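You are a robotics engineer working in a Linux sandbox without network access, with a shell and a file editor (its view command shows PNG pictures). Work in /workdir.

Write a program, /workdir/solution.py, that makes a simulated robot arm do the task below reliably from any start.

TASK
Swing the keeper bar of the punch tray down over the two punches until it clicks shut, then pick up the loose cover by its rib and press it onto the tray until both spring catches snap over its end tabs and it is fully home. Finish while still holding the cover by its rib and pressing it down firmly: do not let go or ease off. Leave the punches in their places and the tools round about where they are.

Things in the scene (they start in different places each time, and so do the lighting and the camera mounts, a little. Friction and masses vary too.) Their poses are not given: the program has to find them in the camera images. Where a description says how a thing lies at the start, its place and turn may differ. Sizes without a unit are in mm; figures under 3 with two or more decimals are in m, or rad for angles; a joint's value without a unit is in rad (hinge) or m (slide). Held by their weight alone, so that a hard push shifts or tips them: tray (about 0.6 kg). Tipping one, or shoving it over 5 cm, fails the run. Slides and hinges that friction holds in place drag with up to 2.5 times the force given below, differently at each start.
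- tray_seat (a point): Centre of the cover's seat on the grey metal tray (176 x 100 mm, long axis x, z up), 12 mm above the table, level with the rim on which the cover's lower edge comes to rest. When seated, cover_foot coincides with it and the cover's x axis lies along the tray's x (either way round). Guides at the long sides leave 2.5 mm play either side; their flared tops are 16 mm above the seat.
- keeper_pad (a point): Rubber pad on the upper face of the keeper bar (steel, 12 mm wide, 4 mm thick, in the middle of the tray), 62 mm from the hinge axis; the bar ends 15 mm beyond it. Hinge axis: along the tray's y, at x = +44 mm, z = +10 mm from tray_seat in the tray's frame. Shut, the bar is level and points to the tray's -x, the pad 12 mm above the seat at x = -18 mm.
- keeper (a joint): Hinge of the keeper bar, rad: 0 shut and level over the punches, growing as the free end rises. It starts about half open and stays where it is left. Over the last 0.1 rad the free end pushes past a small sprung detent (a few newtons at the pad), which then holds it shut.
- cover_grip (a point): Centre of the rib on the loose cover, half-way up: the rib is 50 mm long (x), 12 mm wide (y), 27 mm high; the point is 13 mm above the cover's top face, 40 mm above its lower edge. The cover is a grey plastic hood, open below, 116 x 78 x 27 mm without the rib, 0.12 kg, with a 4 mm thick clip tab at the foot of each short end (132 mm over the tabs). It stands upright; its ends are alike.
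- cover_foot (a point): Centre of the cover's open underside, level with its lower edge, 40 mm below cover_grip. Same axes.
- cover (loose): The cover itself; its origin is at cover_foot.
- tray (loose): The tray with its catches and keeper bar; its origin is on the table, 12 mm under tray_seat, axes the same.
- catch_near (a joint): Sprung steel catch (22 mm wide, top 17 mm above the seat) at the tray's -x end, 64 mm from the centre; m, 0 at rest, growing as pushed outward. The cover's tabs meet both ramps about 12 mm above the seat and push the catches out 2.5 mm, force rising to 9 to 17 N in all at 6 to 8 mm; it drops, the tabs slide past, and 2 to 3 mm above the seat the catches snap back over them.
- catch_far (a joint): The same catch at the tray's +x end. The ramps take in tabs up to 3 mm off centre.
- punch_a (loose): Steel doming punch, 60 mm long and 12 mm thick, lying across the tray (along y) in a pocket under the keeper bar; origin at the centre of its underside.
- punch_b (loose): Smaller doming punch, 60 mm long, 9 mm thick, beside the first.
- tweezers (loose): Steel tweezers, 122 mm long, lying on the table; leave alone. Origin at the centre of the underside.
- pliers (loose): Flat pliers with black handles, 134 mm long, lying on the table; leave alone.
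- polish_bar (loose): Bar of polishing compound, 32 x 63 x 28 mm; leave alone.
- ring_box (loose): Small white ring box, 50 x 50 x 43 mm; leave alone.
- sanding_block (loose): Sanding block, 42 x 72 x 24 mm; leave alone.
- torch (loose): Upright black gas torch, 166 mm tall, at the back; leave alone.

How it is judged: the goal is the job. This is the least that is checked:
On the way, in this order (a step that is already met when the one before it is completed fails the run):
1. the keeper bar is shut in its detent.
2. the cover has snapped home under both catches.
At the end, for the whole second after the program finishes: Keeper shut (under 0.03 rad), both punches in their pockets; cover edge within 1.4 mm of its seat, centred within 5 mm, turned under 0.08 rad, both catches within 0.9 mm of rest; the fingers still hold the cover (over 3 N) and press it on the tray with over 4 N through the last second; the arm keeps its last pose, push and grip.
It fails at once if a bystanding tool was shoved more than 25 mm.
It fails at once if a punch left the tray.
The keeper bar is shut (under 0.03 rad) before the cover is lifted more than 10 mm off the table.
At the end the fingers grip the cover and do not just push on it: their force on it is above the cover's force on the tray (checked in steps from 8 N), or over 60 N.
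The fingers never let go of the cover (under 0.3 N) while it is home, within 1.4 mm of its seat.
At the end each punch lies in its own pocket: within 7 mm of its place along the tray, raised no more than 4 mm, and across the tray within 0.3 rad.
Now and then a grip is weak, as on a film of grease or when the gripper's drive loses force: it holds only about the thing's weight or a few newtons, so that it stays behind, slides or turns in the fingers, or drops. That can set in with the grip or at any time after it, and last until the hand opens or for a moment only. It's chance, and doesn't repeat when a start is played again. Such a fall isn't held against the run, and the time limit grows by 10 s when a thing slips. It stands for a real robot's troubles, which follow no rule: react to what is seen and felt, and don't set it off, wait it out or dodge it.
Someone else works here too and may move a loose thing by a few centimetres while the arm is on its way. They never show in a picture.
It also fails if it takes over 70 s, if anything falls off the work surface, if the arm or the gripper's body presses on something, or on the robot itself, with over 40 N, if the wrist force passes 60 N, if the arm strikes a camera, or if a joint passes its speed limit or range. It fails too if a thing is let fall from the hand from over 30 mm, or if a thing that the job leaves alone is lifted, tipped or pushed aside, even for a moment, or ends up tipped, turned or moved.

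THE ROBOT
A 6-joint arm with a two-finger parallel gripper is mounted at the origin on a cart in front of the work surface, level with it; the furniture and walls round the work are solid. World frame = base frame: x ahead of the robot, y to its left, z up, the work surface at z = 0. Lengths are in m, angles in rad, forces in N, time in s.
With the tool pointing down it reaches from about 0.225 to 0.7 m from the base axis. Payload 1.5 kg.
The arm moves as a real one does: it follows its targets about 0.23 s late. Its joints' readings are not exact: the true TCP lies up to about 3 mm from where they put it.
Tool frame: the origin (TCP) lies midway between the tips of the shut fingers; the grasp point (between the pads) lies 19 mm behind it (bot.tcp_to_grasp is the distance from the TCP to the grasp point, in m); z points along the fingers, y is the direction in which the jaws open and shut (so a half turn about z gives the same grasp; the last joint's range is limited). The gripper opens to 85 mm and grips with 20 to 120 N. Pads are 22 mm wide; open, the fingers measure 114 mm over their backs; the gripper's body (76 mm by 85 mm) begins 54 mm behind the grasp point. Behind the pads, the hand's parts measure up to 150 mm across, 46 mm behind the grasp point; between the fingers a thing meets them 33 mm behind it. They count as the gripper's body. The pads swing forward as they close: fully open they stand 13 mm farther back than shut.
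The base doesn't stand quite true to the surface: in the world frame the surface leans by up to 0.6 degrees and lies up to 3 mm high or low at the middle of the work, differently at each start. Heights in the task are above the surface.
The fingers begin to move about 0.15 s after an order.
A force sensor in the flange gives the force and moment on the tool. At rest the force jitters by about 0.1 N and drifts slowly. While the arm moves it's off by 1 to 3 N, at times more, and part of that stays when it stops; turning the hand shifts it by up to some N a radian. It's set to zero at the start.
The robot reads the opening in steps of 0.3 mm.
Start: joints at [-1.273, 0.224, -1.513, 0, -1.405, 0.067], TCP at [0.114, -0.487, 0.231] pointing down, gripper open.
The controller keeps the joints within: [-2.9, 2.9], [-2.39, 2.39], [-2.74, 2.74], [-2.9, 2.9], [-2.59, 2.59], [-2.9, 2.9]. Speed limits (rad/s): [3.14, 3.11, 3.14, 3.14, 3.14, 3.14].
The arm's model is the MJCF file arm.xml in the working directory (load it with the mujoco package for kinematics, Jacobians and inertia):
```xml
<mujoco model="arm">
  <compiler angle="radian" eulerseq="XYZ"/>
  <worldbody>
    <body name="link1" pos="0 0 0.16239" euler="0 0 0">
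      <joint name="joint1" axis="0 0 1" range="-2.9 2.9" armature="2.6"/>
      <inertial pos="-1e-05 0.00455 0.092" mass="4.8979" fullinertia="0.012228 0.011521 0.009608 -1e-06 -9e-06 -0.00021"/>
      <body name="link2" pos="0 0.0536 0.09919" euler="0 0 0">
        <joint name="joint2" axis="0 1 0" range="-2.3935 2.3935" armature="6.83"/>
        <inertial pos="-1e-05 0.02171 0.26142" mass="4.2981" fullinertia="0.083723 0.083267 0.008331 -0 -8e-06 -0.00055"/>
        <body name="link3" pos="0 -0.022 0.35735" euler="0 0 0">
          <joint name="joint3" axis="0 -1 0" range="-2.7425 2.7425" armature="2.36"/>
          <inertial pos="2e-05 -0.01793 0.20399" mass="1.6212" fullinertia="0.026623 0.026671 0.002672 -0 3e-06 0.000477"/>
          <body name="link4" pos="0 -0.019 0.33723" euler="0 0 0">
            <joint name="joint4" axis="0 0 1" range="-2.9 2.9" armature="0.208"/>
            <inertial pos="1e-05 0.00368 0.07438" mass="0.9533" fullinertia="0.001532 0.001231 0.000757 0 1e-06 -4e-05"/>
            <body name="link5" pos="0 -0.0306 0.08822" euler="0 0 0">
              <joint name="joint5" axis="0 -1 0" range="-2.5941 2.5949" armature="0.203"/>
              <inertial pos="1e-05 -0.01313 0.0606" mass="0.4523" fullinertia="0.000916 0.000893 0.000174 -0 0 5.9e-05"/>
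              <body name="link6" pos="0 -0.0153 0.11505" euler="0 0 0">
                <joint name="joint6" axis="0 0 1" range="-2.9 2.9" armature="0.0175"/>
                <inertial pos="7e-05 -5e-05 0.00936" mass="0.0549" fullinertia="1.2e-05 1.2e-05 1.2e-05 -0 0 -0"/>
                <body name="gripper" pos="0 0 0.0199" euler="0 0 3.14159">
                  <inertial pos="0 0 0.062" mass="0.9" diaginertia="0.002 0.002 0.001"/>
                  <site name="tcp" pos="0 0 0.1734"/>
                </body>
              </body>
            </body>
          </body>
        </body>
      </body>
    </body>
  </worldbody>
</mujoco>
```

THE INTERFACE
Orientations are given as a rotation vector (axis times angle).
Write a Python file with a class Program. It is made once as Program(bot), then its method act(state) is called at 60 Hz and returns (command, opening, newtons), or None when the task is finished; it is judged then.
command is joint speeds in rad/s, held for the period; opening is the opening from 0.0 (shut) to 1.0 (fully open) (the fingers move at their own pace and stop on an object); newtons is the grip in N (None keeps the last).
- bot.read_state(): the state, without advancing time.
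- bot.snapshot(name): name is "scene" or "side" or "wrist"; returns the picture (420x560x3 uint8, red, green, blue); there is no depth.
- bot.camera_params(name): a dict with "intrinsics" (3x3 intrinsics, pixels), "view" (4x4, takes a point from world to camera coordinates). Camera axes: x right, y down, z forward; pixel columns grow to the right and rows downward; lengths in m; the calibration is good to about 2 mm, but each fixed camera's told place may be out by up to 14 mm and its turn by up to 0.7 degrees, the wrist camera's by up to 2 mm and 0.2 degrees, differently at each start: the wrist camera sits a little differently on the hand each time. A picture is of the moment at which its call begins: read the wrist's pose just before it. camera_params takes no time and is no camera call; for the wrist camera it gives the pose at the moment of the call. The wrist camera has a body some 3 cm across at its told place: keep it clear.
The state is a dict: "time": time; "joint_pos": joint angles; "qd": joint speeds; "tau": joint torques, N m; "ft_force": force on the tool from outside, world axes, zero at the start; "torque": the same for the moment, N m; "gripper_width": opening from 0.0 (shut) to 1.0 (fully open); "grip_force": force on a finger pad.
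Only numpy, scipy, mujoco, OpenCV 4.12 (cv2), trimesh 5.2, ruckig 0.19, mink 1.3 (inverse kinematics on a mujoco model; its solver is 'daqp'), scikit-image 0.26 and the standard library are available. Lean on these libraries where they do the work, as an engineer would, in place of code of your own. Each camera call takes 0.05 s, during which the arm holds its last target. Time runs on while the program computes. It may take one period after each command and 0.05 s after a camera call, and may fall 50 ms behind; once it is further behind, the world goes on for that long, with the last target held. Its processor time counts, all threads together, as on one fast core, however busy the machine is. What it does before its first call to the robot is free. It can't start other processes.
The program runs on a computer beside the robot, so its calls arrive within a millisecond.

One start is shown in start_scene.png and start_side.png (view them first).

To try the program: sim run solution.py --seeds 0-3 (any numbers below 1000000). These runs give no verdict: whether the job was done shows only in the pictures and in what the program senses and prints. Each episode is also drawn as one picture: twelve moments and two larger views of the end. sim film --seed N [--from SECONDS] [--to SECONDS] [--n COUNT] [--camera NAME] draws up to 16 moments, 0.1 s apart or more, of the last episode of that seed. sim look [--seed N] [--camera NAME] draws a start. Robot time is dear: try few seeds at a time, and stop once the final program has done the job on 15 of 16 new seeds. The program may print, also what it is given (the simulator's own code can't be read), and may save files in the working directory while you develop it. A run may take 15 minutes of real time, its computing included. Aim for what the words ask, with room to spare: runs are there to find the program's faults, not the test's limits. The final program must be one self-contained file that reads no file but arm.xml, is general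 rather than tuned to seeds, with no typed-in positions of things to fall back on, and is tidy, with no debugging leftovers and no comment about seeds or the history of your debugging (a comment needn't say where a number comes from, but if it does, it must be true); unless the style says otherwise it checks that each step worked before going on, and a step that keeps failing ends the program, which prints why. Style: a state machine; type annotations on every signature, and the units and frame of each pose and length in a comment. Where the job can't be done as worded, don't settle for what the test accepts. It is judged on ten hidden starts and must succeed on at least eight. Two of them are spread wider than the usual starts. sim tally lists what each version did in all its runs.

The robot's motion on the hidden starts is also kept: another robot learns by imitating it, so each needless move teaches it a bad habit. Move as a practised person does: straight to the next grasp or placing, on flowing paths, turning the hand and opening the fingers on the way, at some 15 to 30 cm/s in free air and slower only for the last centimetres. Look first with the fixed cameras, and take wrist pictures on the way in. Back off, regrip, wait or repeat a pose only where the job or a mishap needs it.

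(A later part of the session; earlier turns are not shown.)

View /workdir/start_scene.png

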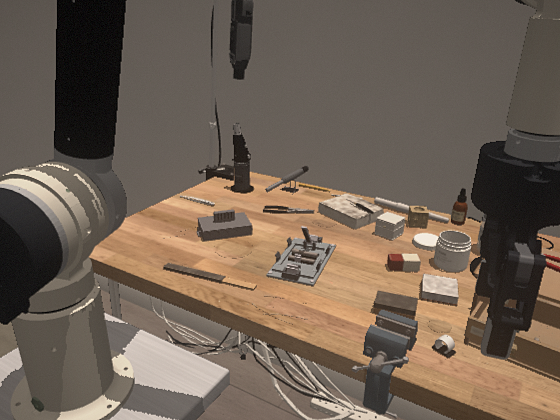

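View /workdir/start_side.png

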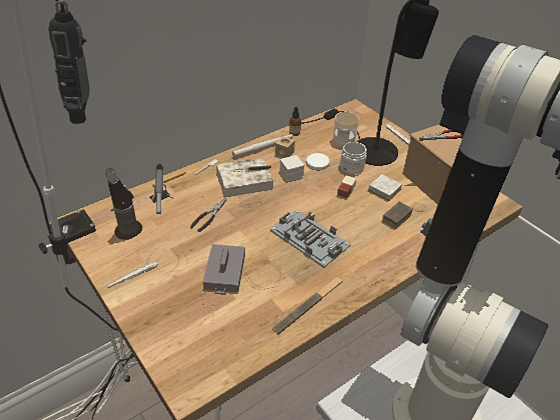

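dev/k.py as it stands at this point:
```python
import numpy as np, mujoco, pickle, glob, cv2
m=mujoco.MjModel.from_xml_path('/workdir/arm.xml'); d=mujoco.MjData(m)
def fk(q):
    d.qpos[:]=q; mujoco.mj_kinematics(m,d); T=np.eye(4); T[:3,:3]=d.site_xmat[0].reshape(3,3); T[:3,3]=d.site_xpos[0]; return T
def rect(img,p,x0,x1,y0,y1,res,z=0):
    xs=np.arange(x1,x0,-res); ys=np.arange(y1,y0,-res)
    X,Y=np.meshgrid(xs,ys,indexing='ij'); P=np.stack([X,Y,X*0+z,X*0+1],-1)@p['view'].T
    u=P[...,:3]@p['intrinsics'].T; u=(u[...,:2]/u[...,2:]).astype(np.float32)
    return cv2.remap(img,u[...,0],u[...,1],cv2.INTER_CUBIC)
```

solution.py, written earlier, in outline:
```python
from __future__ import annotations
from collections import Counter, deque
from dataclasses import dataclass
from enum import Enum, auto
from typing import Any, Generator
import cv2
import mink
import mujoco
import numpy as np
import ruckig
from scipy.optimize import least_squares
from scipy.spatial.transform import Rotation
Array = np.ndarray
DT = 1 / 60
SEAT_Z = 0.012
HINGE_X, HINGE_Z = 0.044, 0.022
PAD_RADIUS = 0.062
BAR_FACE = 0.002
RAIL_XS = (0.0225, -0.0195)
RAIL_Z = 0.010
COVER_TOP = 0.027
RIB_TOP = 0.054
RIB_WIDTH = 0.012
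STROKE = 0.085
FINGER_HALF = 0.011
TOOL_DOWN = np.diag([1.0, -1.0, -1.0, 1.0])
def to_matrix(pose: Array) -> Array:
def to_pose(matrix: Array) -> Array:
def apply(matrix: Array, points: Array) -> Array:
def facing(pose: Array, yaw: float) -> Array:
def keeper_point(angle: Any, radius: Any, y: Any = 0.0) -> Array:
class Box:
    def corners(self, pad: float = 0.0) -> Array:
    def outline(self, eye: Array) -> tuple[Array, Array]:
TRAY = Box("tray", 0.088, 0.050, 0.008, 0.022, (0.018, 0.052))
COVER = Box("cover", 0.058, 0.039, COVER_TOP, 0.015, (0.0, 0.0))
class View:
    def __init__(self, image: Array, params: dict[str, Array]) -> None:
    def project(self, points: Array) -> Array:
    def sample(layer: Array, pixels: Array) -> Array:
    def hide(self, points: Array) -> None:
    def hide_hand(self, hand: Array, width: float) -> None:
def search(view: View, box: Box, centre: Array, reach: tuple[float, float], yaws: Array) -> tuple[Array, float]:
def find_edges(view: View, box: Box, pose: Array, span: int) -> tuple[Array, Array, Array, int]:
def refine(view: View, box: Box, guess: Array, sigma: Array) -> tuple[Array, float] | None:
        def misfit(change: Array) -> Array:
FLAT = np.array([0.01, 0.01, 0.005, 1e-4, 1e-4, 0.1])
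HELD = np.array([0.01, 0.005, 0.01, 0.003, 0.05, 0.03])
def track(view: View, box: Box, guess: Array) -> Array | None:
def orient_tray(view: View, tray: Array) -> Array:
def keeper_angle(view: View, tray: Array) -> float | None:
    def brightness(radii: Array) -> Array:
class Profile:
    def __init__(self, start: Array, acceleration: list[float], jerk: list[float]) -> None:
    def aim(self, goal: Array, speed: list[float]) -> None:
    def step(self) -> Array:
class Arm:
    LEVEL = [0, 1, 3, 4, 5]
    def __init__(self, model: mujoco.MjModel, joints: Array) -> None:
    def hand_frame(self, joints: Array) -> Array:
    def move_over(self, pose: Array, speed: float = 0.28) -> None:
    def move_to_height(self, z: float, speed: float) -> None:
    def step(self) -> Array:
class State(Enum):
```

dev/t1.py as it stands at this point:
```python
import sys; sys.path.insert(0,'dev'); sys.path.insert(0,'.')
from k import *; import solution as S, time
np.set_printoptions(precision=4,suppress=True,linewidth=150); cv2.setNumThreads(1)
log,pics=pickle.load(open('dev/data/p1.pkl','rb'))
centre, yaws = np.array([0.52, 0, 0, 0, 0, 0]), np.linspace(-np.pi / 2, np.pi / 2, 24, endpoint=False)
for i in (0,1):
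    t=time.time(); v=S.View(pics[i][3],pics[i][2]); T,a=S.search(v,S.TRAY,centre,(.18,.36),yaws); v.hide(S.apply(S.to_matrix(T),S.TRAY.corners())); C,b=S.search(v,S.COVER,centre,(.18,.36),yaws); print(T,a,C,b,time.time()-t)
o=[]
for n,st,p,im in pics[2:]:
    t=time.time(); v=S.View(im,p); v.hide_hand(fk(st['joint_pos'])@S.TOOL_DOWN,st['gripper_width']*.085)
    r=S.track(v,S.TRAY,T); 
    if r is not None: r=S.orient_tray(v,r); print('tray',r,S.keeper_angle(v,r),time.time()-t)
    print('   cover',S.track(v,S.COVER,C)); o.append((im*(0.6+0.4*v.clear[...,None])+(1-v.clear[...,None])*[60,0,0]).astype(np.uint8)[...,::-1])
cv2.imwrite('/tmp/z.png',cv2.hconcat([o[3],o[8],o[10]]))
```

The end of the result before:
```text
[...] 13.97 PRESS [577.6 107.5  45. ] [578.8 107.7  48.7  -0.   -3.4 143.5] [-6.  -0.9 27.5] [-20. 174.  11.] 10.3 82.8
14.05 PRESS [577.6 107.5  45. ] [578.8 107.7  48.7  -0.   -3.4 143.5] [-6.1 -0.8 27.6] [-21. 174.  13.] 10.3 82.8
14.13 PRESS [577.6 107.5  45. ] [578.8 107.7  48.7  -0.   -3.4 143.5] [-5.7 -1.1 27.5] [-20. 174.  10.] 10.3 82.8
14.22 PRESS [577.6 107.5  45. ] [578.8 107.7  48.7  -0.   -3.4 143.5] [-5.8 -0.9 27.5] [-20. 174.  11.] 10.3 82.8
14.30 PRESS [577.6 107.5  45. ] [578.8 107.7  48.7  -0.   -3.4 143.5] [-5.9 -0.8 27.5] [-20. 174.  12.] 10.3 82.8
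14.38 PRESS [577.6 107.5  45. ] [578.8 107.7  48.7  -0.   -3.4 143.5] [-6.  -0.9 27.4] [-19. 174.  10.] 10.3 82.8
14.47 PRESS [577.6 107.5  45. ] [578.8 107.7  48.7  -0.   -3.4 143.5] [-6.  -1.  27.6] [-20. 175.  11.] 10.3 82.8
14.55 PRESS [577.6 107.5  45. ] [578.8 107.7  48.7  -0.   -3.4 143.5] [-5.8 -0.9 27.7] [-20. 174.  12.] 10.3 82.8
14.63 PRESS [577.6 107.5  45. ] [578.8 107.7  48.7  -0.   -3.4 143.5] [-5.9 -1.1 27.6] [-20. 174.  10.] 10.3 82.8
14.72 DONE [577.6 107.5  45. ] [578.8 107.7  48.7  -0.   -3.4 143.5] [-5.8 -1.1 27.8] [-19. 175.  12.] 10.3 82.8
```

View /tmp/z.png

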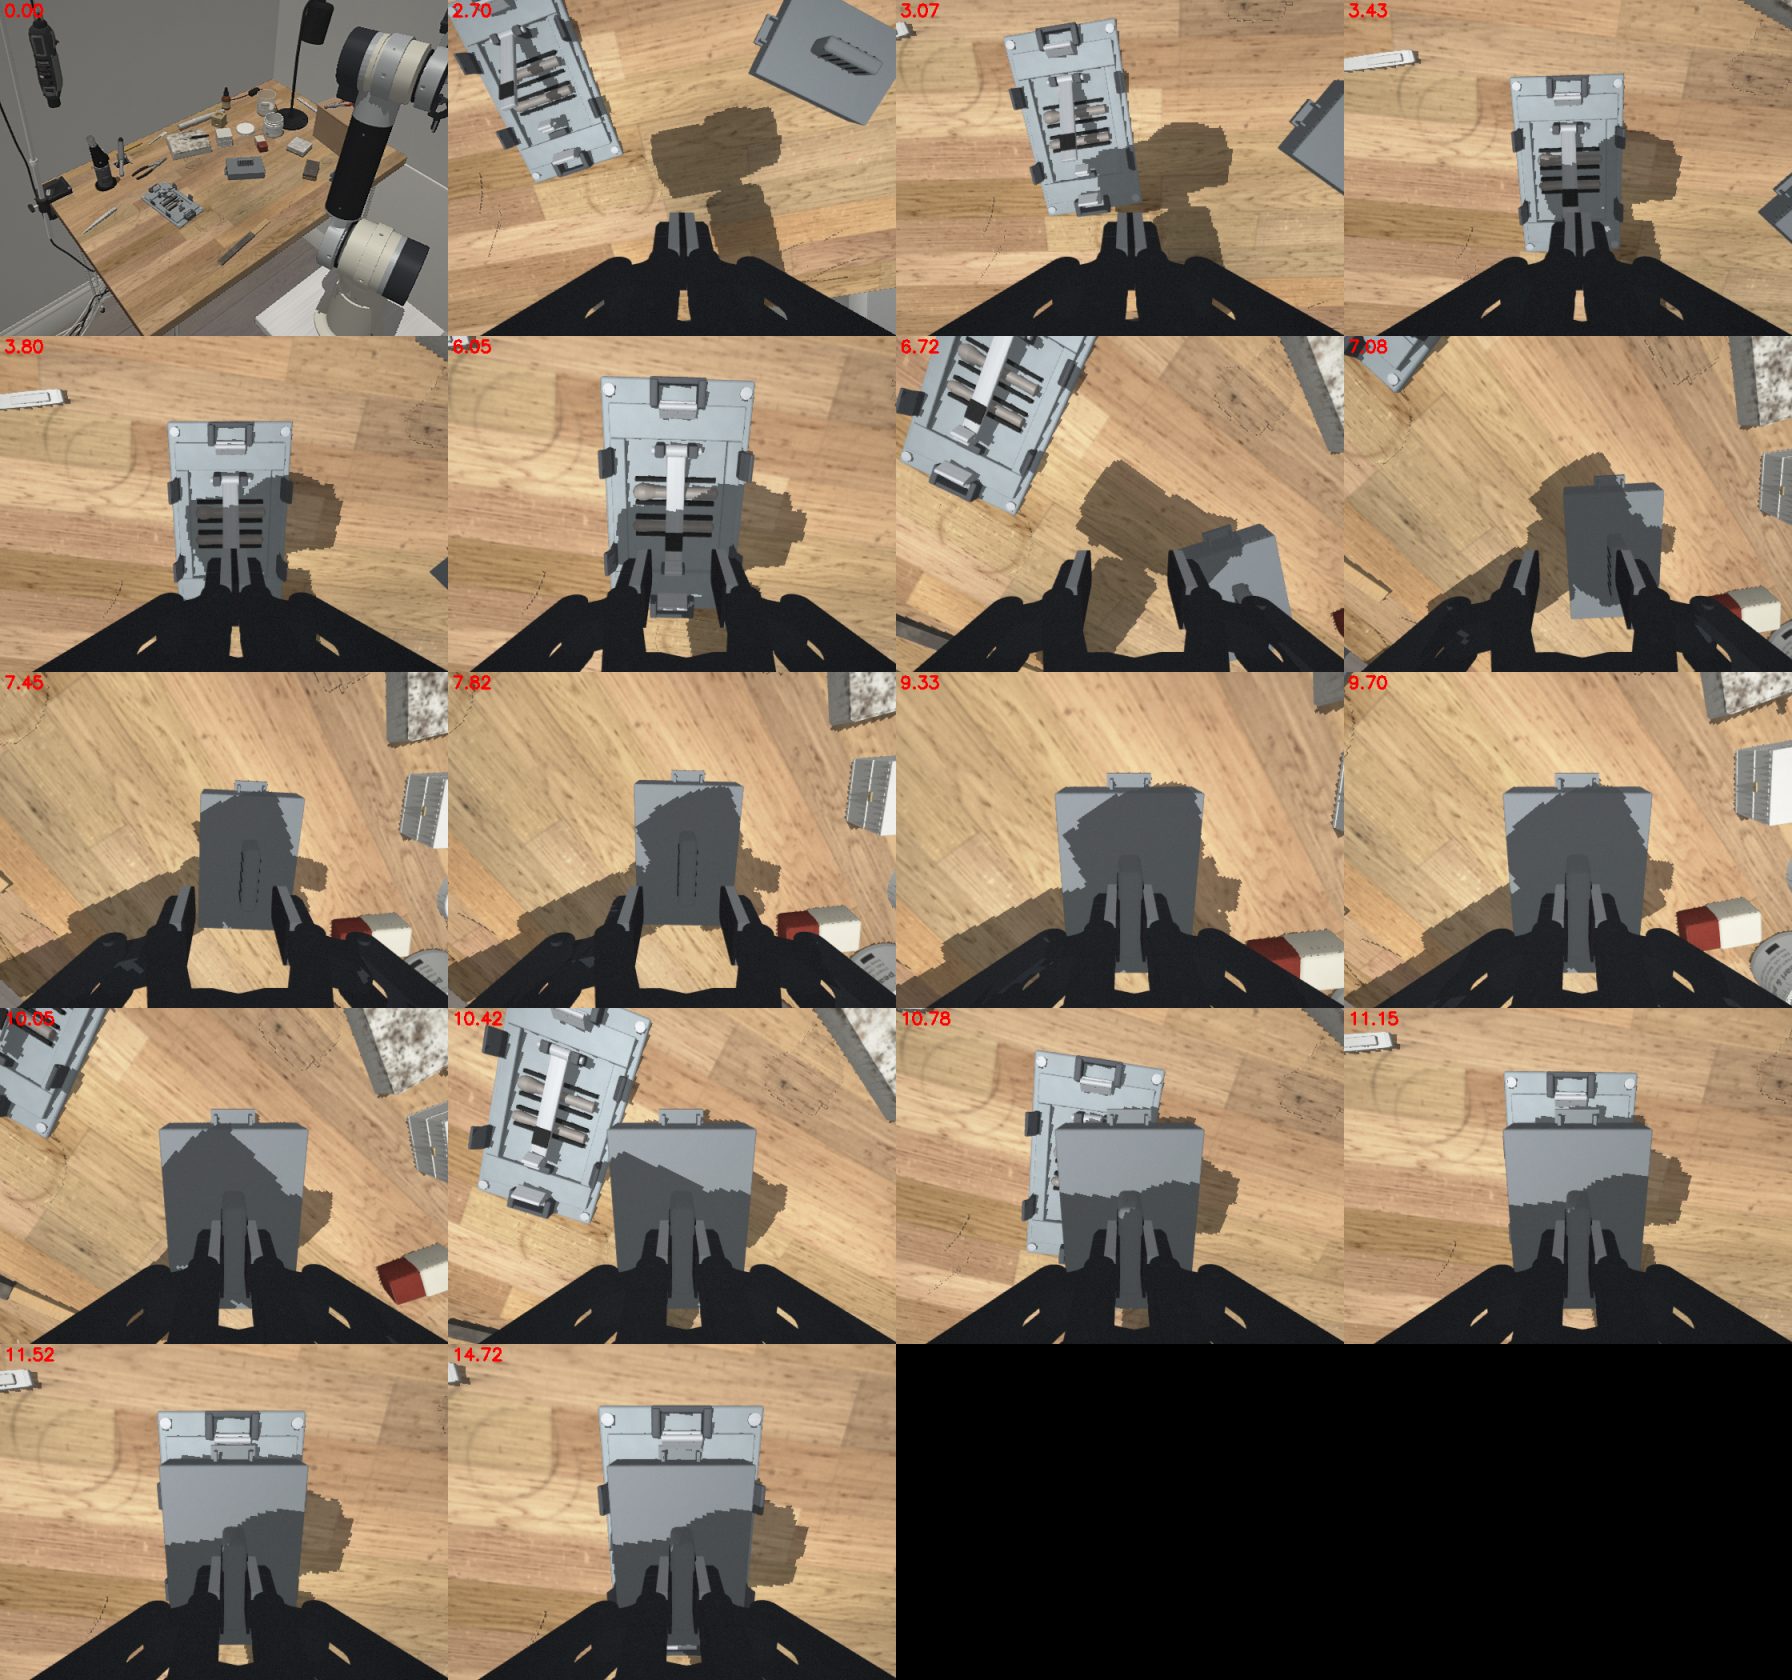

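```bash
cd /workdir; for s in $(seq 10 33); do sim look --seed $s --camera side; done | awk '{print $2}' > dev/looks.txt; cat > dev/t2.py <<'E'
import sys; sys.path.insert(0,'dev'); sys.path.insert(0,'.')
from k import *; import solution as S
np.set_printoptions(precision=2,suppress=True,linewidth=150)
p=pickle.load(open('dev/data/p1.pkl','rb'))[1][1][2]
centre, yaws = np.array([0.52, 0, 0, 0, 0, 0]), np.linspace(-np.pi / 2, np.pi / 2, 24, endpoint=False)
o=[]
for f in open('dev/looks.txt').read().split():
    b=cv2.imread(f); v=S.View(b[...,::-1],p); out=[]
    for box in (S.TRAY,S.COVER,S.COVER):
        T,a=S.search(v,box,centre,(.2,.36),yaws); X=S.apply(S.to_matrix(T),box.corners()); v.hide(X); out+=[T[[0,1,5]],round(a,2)]
        cv2.polylines(b,[cv2.convexHull(v.project(X).astype(np.int32))],True,[(0,255,0),(255,0,0),(0,0,255)][len(out)//2-1])
    print(*out); o.append(b[110:350,100:440])
cv2.imwrite('/tmp/z.png',cv2.vconcat([cv2.hconcat(o[i:i+6]) for i in range(0,24,6)]))
E
python dev/t2.py
```

View /tmp/z.png

```text
[ 0.52  0.1  -0.26] 0.49 [ 0.45 -0.23  0.79] 0.61 [ 0.45 -0.23  0.79] 0.39
[ 0.41  0.21 -0.39] 0.63 [ 0.54 -0.04  0.92] 0.64 [ 0.54 -0.04  0.92] 0.4
[ 0.5  -0.15 -0.26] 0.66 [0.4  0.12 1.31] 0.64 [0.4  0.12 1.31] 0.42
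[0.45 0.15 0.  ] 0.73 [ 0.51 -0.23 -1.44] 0.71 [ 0.51 -0.23 -1.44] 0.39
[ 0.44 -0.17  0.13] 0.59 [0.51 0.21 1.31] 0.7 [0.51 0.21 1.31] 0.45
[ 0.46  0.12 -0.26] 0.7 [ 0.44 -0.17  0.92] 0.76 [ 0.44 -0.17  0.92] 0.37
[ 0.54 -0.14 -0.13] 0.72 [ 0.56  0.09 -1.44] 0.79 [ 0.56  0.09 -1.44] 0.41
[ 0.56  0.19 -0.13] 0.7 [ 0.59 -0.03 -0.52] 0.77 [ 0.59 -0.03 -0.52] 0.39
[ 0.54  0.15 -0.26] 0.66 [ 0.54 -0.1   1.31] 0.76 [ 0.54 -0.1   1.31] 0.41
[ 0.5  -0.06  0.13] 0.63 [ 0.63  0.14 -0.52] 0.68 [ 0.63  0.14 -0.52] 0.4
[ 0.54  0.03 -0.26] 0.65 [ 0.54 -0.11 -0.39] 0.75 [ 0.54 -0.11 -0.39] 0.43
[ 0.5  -0.1  -0.13] 0.68 [ 0.55  0.1  -1.44] 0.73 [ 0.55  0.1  -1.44] 0.44
[ 0.51 -0.07  0.13] 0.57 [ 0.56  0.19 -1.31] 0.56 [ 0.56  0.19 -1.31] 0.42
[ 0.55 -0.15  0.13] 0.63 [ 0.54  0.13 -1.05] 0.73 [ 0.54  0.13 -1.05] 0.4
[ 0.44 -0.19  0.  ] 0.67 [0.44 0.19 1.05] 0.65 [0.44 0.19 1.05] 0.48
[ 0.51 -0.12 -0.26] 0.66 [0.49 0.18 1.31] 0.56 [0.49 0.17 1.31] 0.44
[0.45 0.15 0.  ] 0.68 [ 0.59 -0.02  1.18] 0.81 [ 0.59 -0.02  1.18] 0.43
[ 0.47 -0.17 -0.13] 0.68 [0.5  0.08 0.39] 0.76 [0.5  0.08 0.39] 0.43
[ 0.55  0.06 -0.13] 0.69 [ 0.56 -0.15 -0.65] 0.72 [ 0.56 -0.15 -0.65] 0.39
[ 0.45  0.21 -0.13] 0.62 [ 0.35 -0.21 -1.44] 0.53 [ 0.35 -0.21 -1.44] 0.38
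[ 0.51  0.14 -0.13] 0.69 [ 0.45 -0.1  -1.05] 0.69 [ 0.45 -0.1  -1.05] 0.42
[ 0.56 -0.11  0.  ] 0.62 [0.6  0.19 0.92] 0.68 [0.6  0.19 0.92] 0.36
[ 0.52 -0.11 -0.13] 0.64 [0.51 0.17 0.  ] 0.61 [0.51 0.16 0.  ] 0.42
[0.46 0.29 0.  ] 0.64 [0.6  0.01 0.39] 0.64 [0.6  0.01 0.39] 0.41
```

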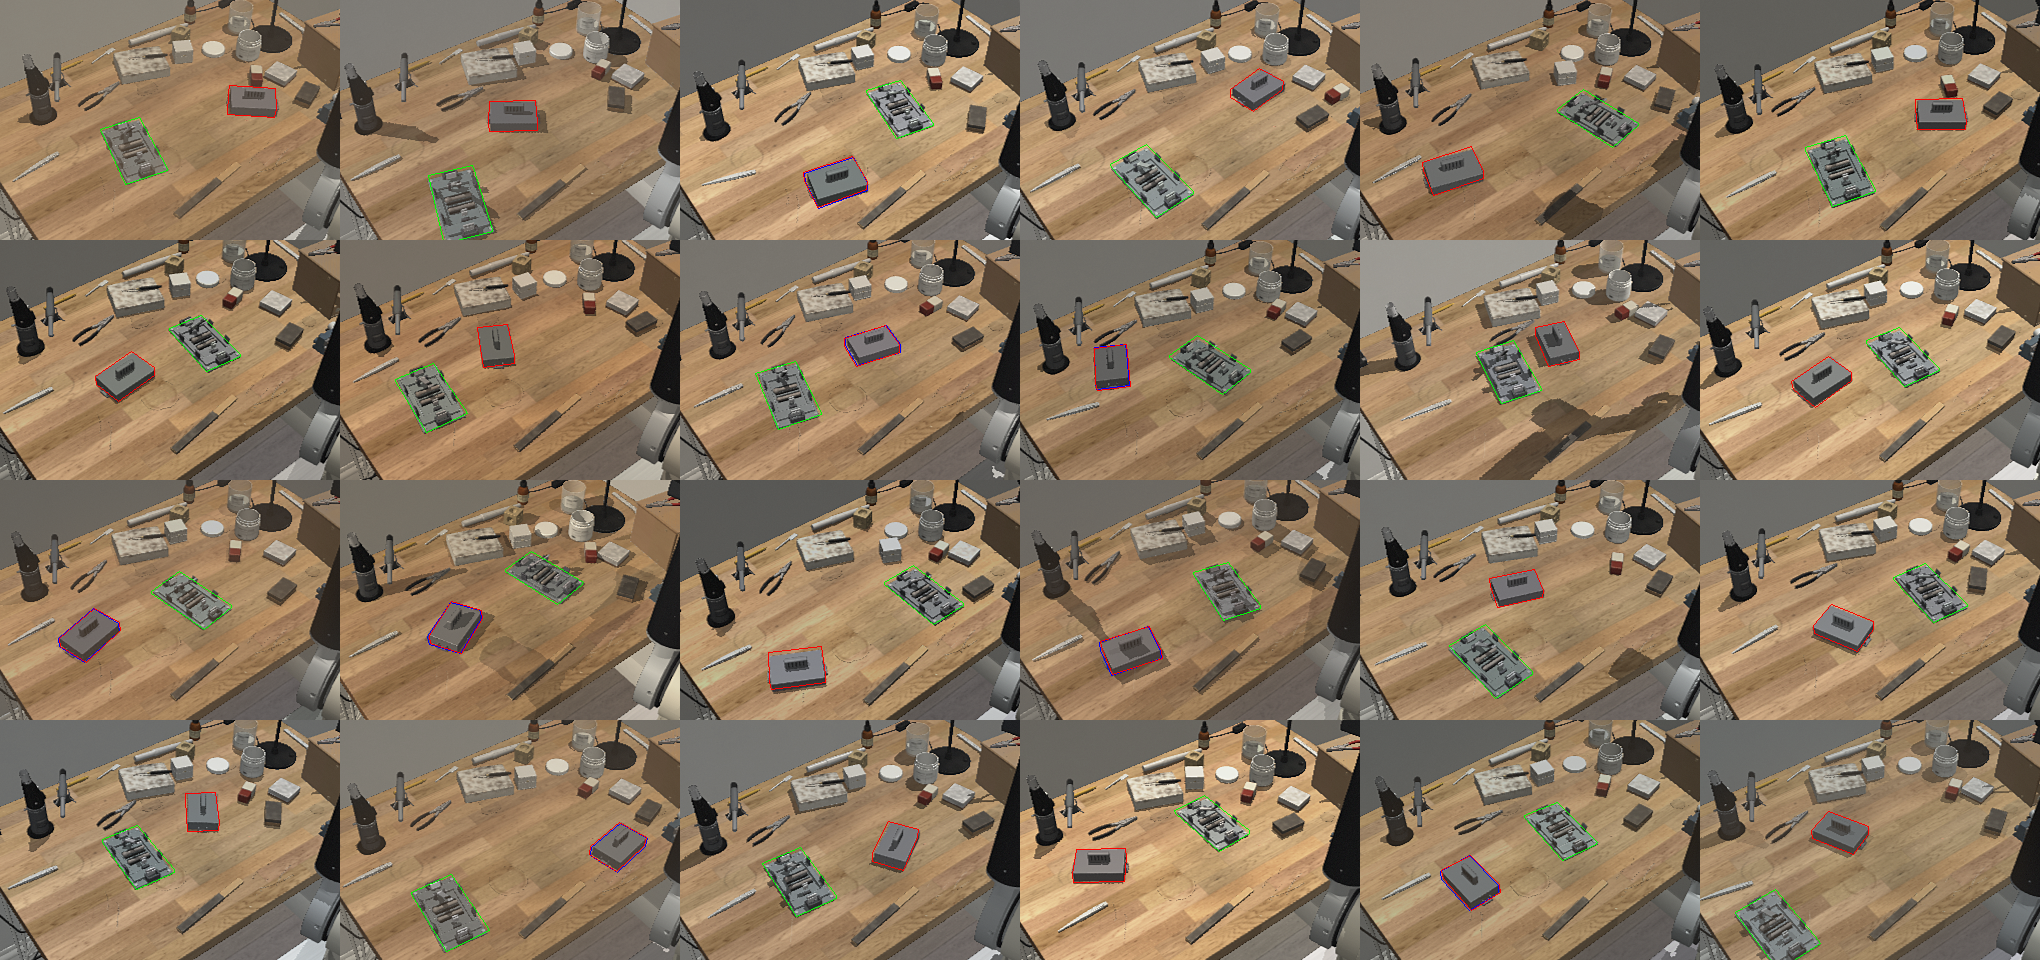

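```bash
cd /workdir; cat > dev/t3.py <<'E'
import sys; sys.path.insert(0,'dev'); sys.path.insert(0,'.')
from k import *; import solution as S
np.set_printoptions(precision=3,suppress=True,linewidth=150)
p=pickle.load(open('dev/data/p1.pkl','rb'))[1][1][2]
centre, yaws = np.array([0.52, 0, 0, 0, 0, 0]), np.linspace(-np.pi / 2, np.pi / 2, 24, endpoint=False)
for f in open('dev/looks.txt').read().split():
    b=cv2.imread(f)[...,::-1]; v=S.View(b,p); out=[]; w=(b[...,0]*1.-b[...,2])/v.light; ms=[]
    for box in (S.TRAY,S.COVER):
        T,a=S.search(v,box,centre,(.2,.36),yaws); X=S.apply(S.to_matrix(T),box.corners(-.008)); v.hide(X)
        m=np.zeros(w.shape,np.uint8); cv2.fillConvexPoly(m,cv2.convexHull(v.project(X).astype(np.int32)),1); out.append(np.percentile(w[m>0],[20,50,80]))
    r=cv2.dilate(m,np.ones((60,60)))-cv2.dilate(m,np.ones((25,25)))
    print(*out,np.percentile(w[r>0],[10,50,90]),np.median(w[w>.08]).round(3))
E
python dev/t3.py
```

```text
[0.03  0.04  0.069] [0.035 0.038 0.052] [0.082 0.169 0.189] 0.168
[-0.008  0.007  0.027] [0.009 0.012 0.033] [0.11  0.15  0.165] 0.154
[-0.013 -0.01   0.   ] [-0.014 -0.013 -0.01 ] [0.133 0.155 0.178] 0.156
[-0.019 -0.015 -0.002] [-0.01  -0.008 -0.005] [0.014 0.14  0.156] 0.154
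[0.    0.003 0.01 ] [0.    0.003 0.003] [0.151 0.164 0.188] 0.167
[-0.02  -0.017  0.005] [0.    0.    0.003] [0.134 0.162 0.185] 0.165
[0.    0.002 0.009] [0.005 0.007 0.008] [0.152 0.165 0.181] 0.168
[0.015 0.018 0.03 ] [0.029 0.03  0.033] [0.078 0.187 0.205] 0.189
[-0.005 -0.002  0.003] [0.004 0.008 0.01 ] [0.148 0.161 0.177] 0.167
[-0.007 -0.003  0.01 ] [0.005 0.006 0.01 ] [0.036 0.161 0.181] 0.162
[-0.019 -0.015  0.   ] [-0.003  0.     0.003] [-0.012  0.143  0.16 ] 0.15
[-0.018 -0.015 -0.002] [0.    0.002 0.005] [0.136 0.155 0.178] 0.156
[0.005 0.014 0.058] [0.028 0.029 0.074] [0.155 0.173 0.193] 0.17
[0.011 0.015 0.024] [0.034 0.037 0.039] [0.167 0.18  0.199] 0.182
[-0.014 -0.01   0.   ] [-0.019 -0.017 -0.014] [0.125 0.156 0.183] 0.158
[0.005 0.016 0.043] [0.025 0.03  0.041] [0.152 0.164 0.187] 0.164
[-0.02  -0.017 -0.008] [-0.005 -0.005 -0.003] [0.033 0.15  0.165] 0.153
[-0.013 -0.009 -0.006] [-0.014 -0.012 -0.01 ] [0.141 0.156 0.177] 0.156
[-0.03  -0.026 -0.012] [-0.021 -0.02  -0.018] [0.015 0.138 0.152] 0.145
[0.016 0.019 0.04 ] [0.025 0.027 0.045] [0.074 0.16  0.181] 0.164
[-0.023 -0.019 -0.002] [-0.013 -0.01  -0.008] [0.133 0.149 0.175] 0.149
[0.    0.006 0.02 ] [0.016 0.019 0.021] [0.099 0.168 0.193] 0.169
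[-0.015 -0.009  0.029] [-0.008 -0.005  0.024] [0.128 0.146 0.17 ] 0.149
[-0.018 -0.011  0.017] [-0.014 -0.011  0.032] [0.032 0.138 0.153] 0.139
```

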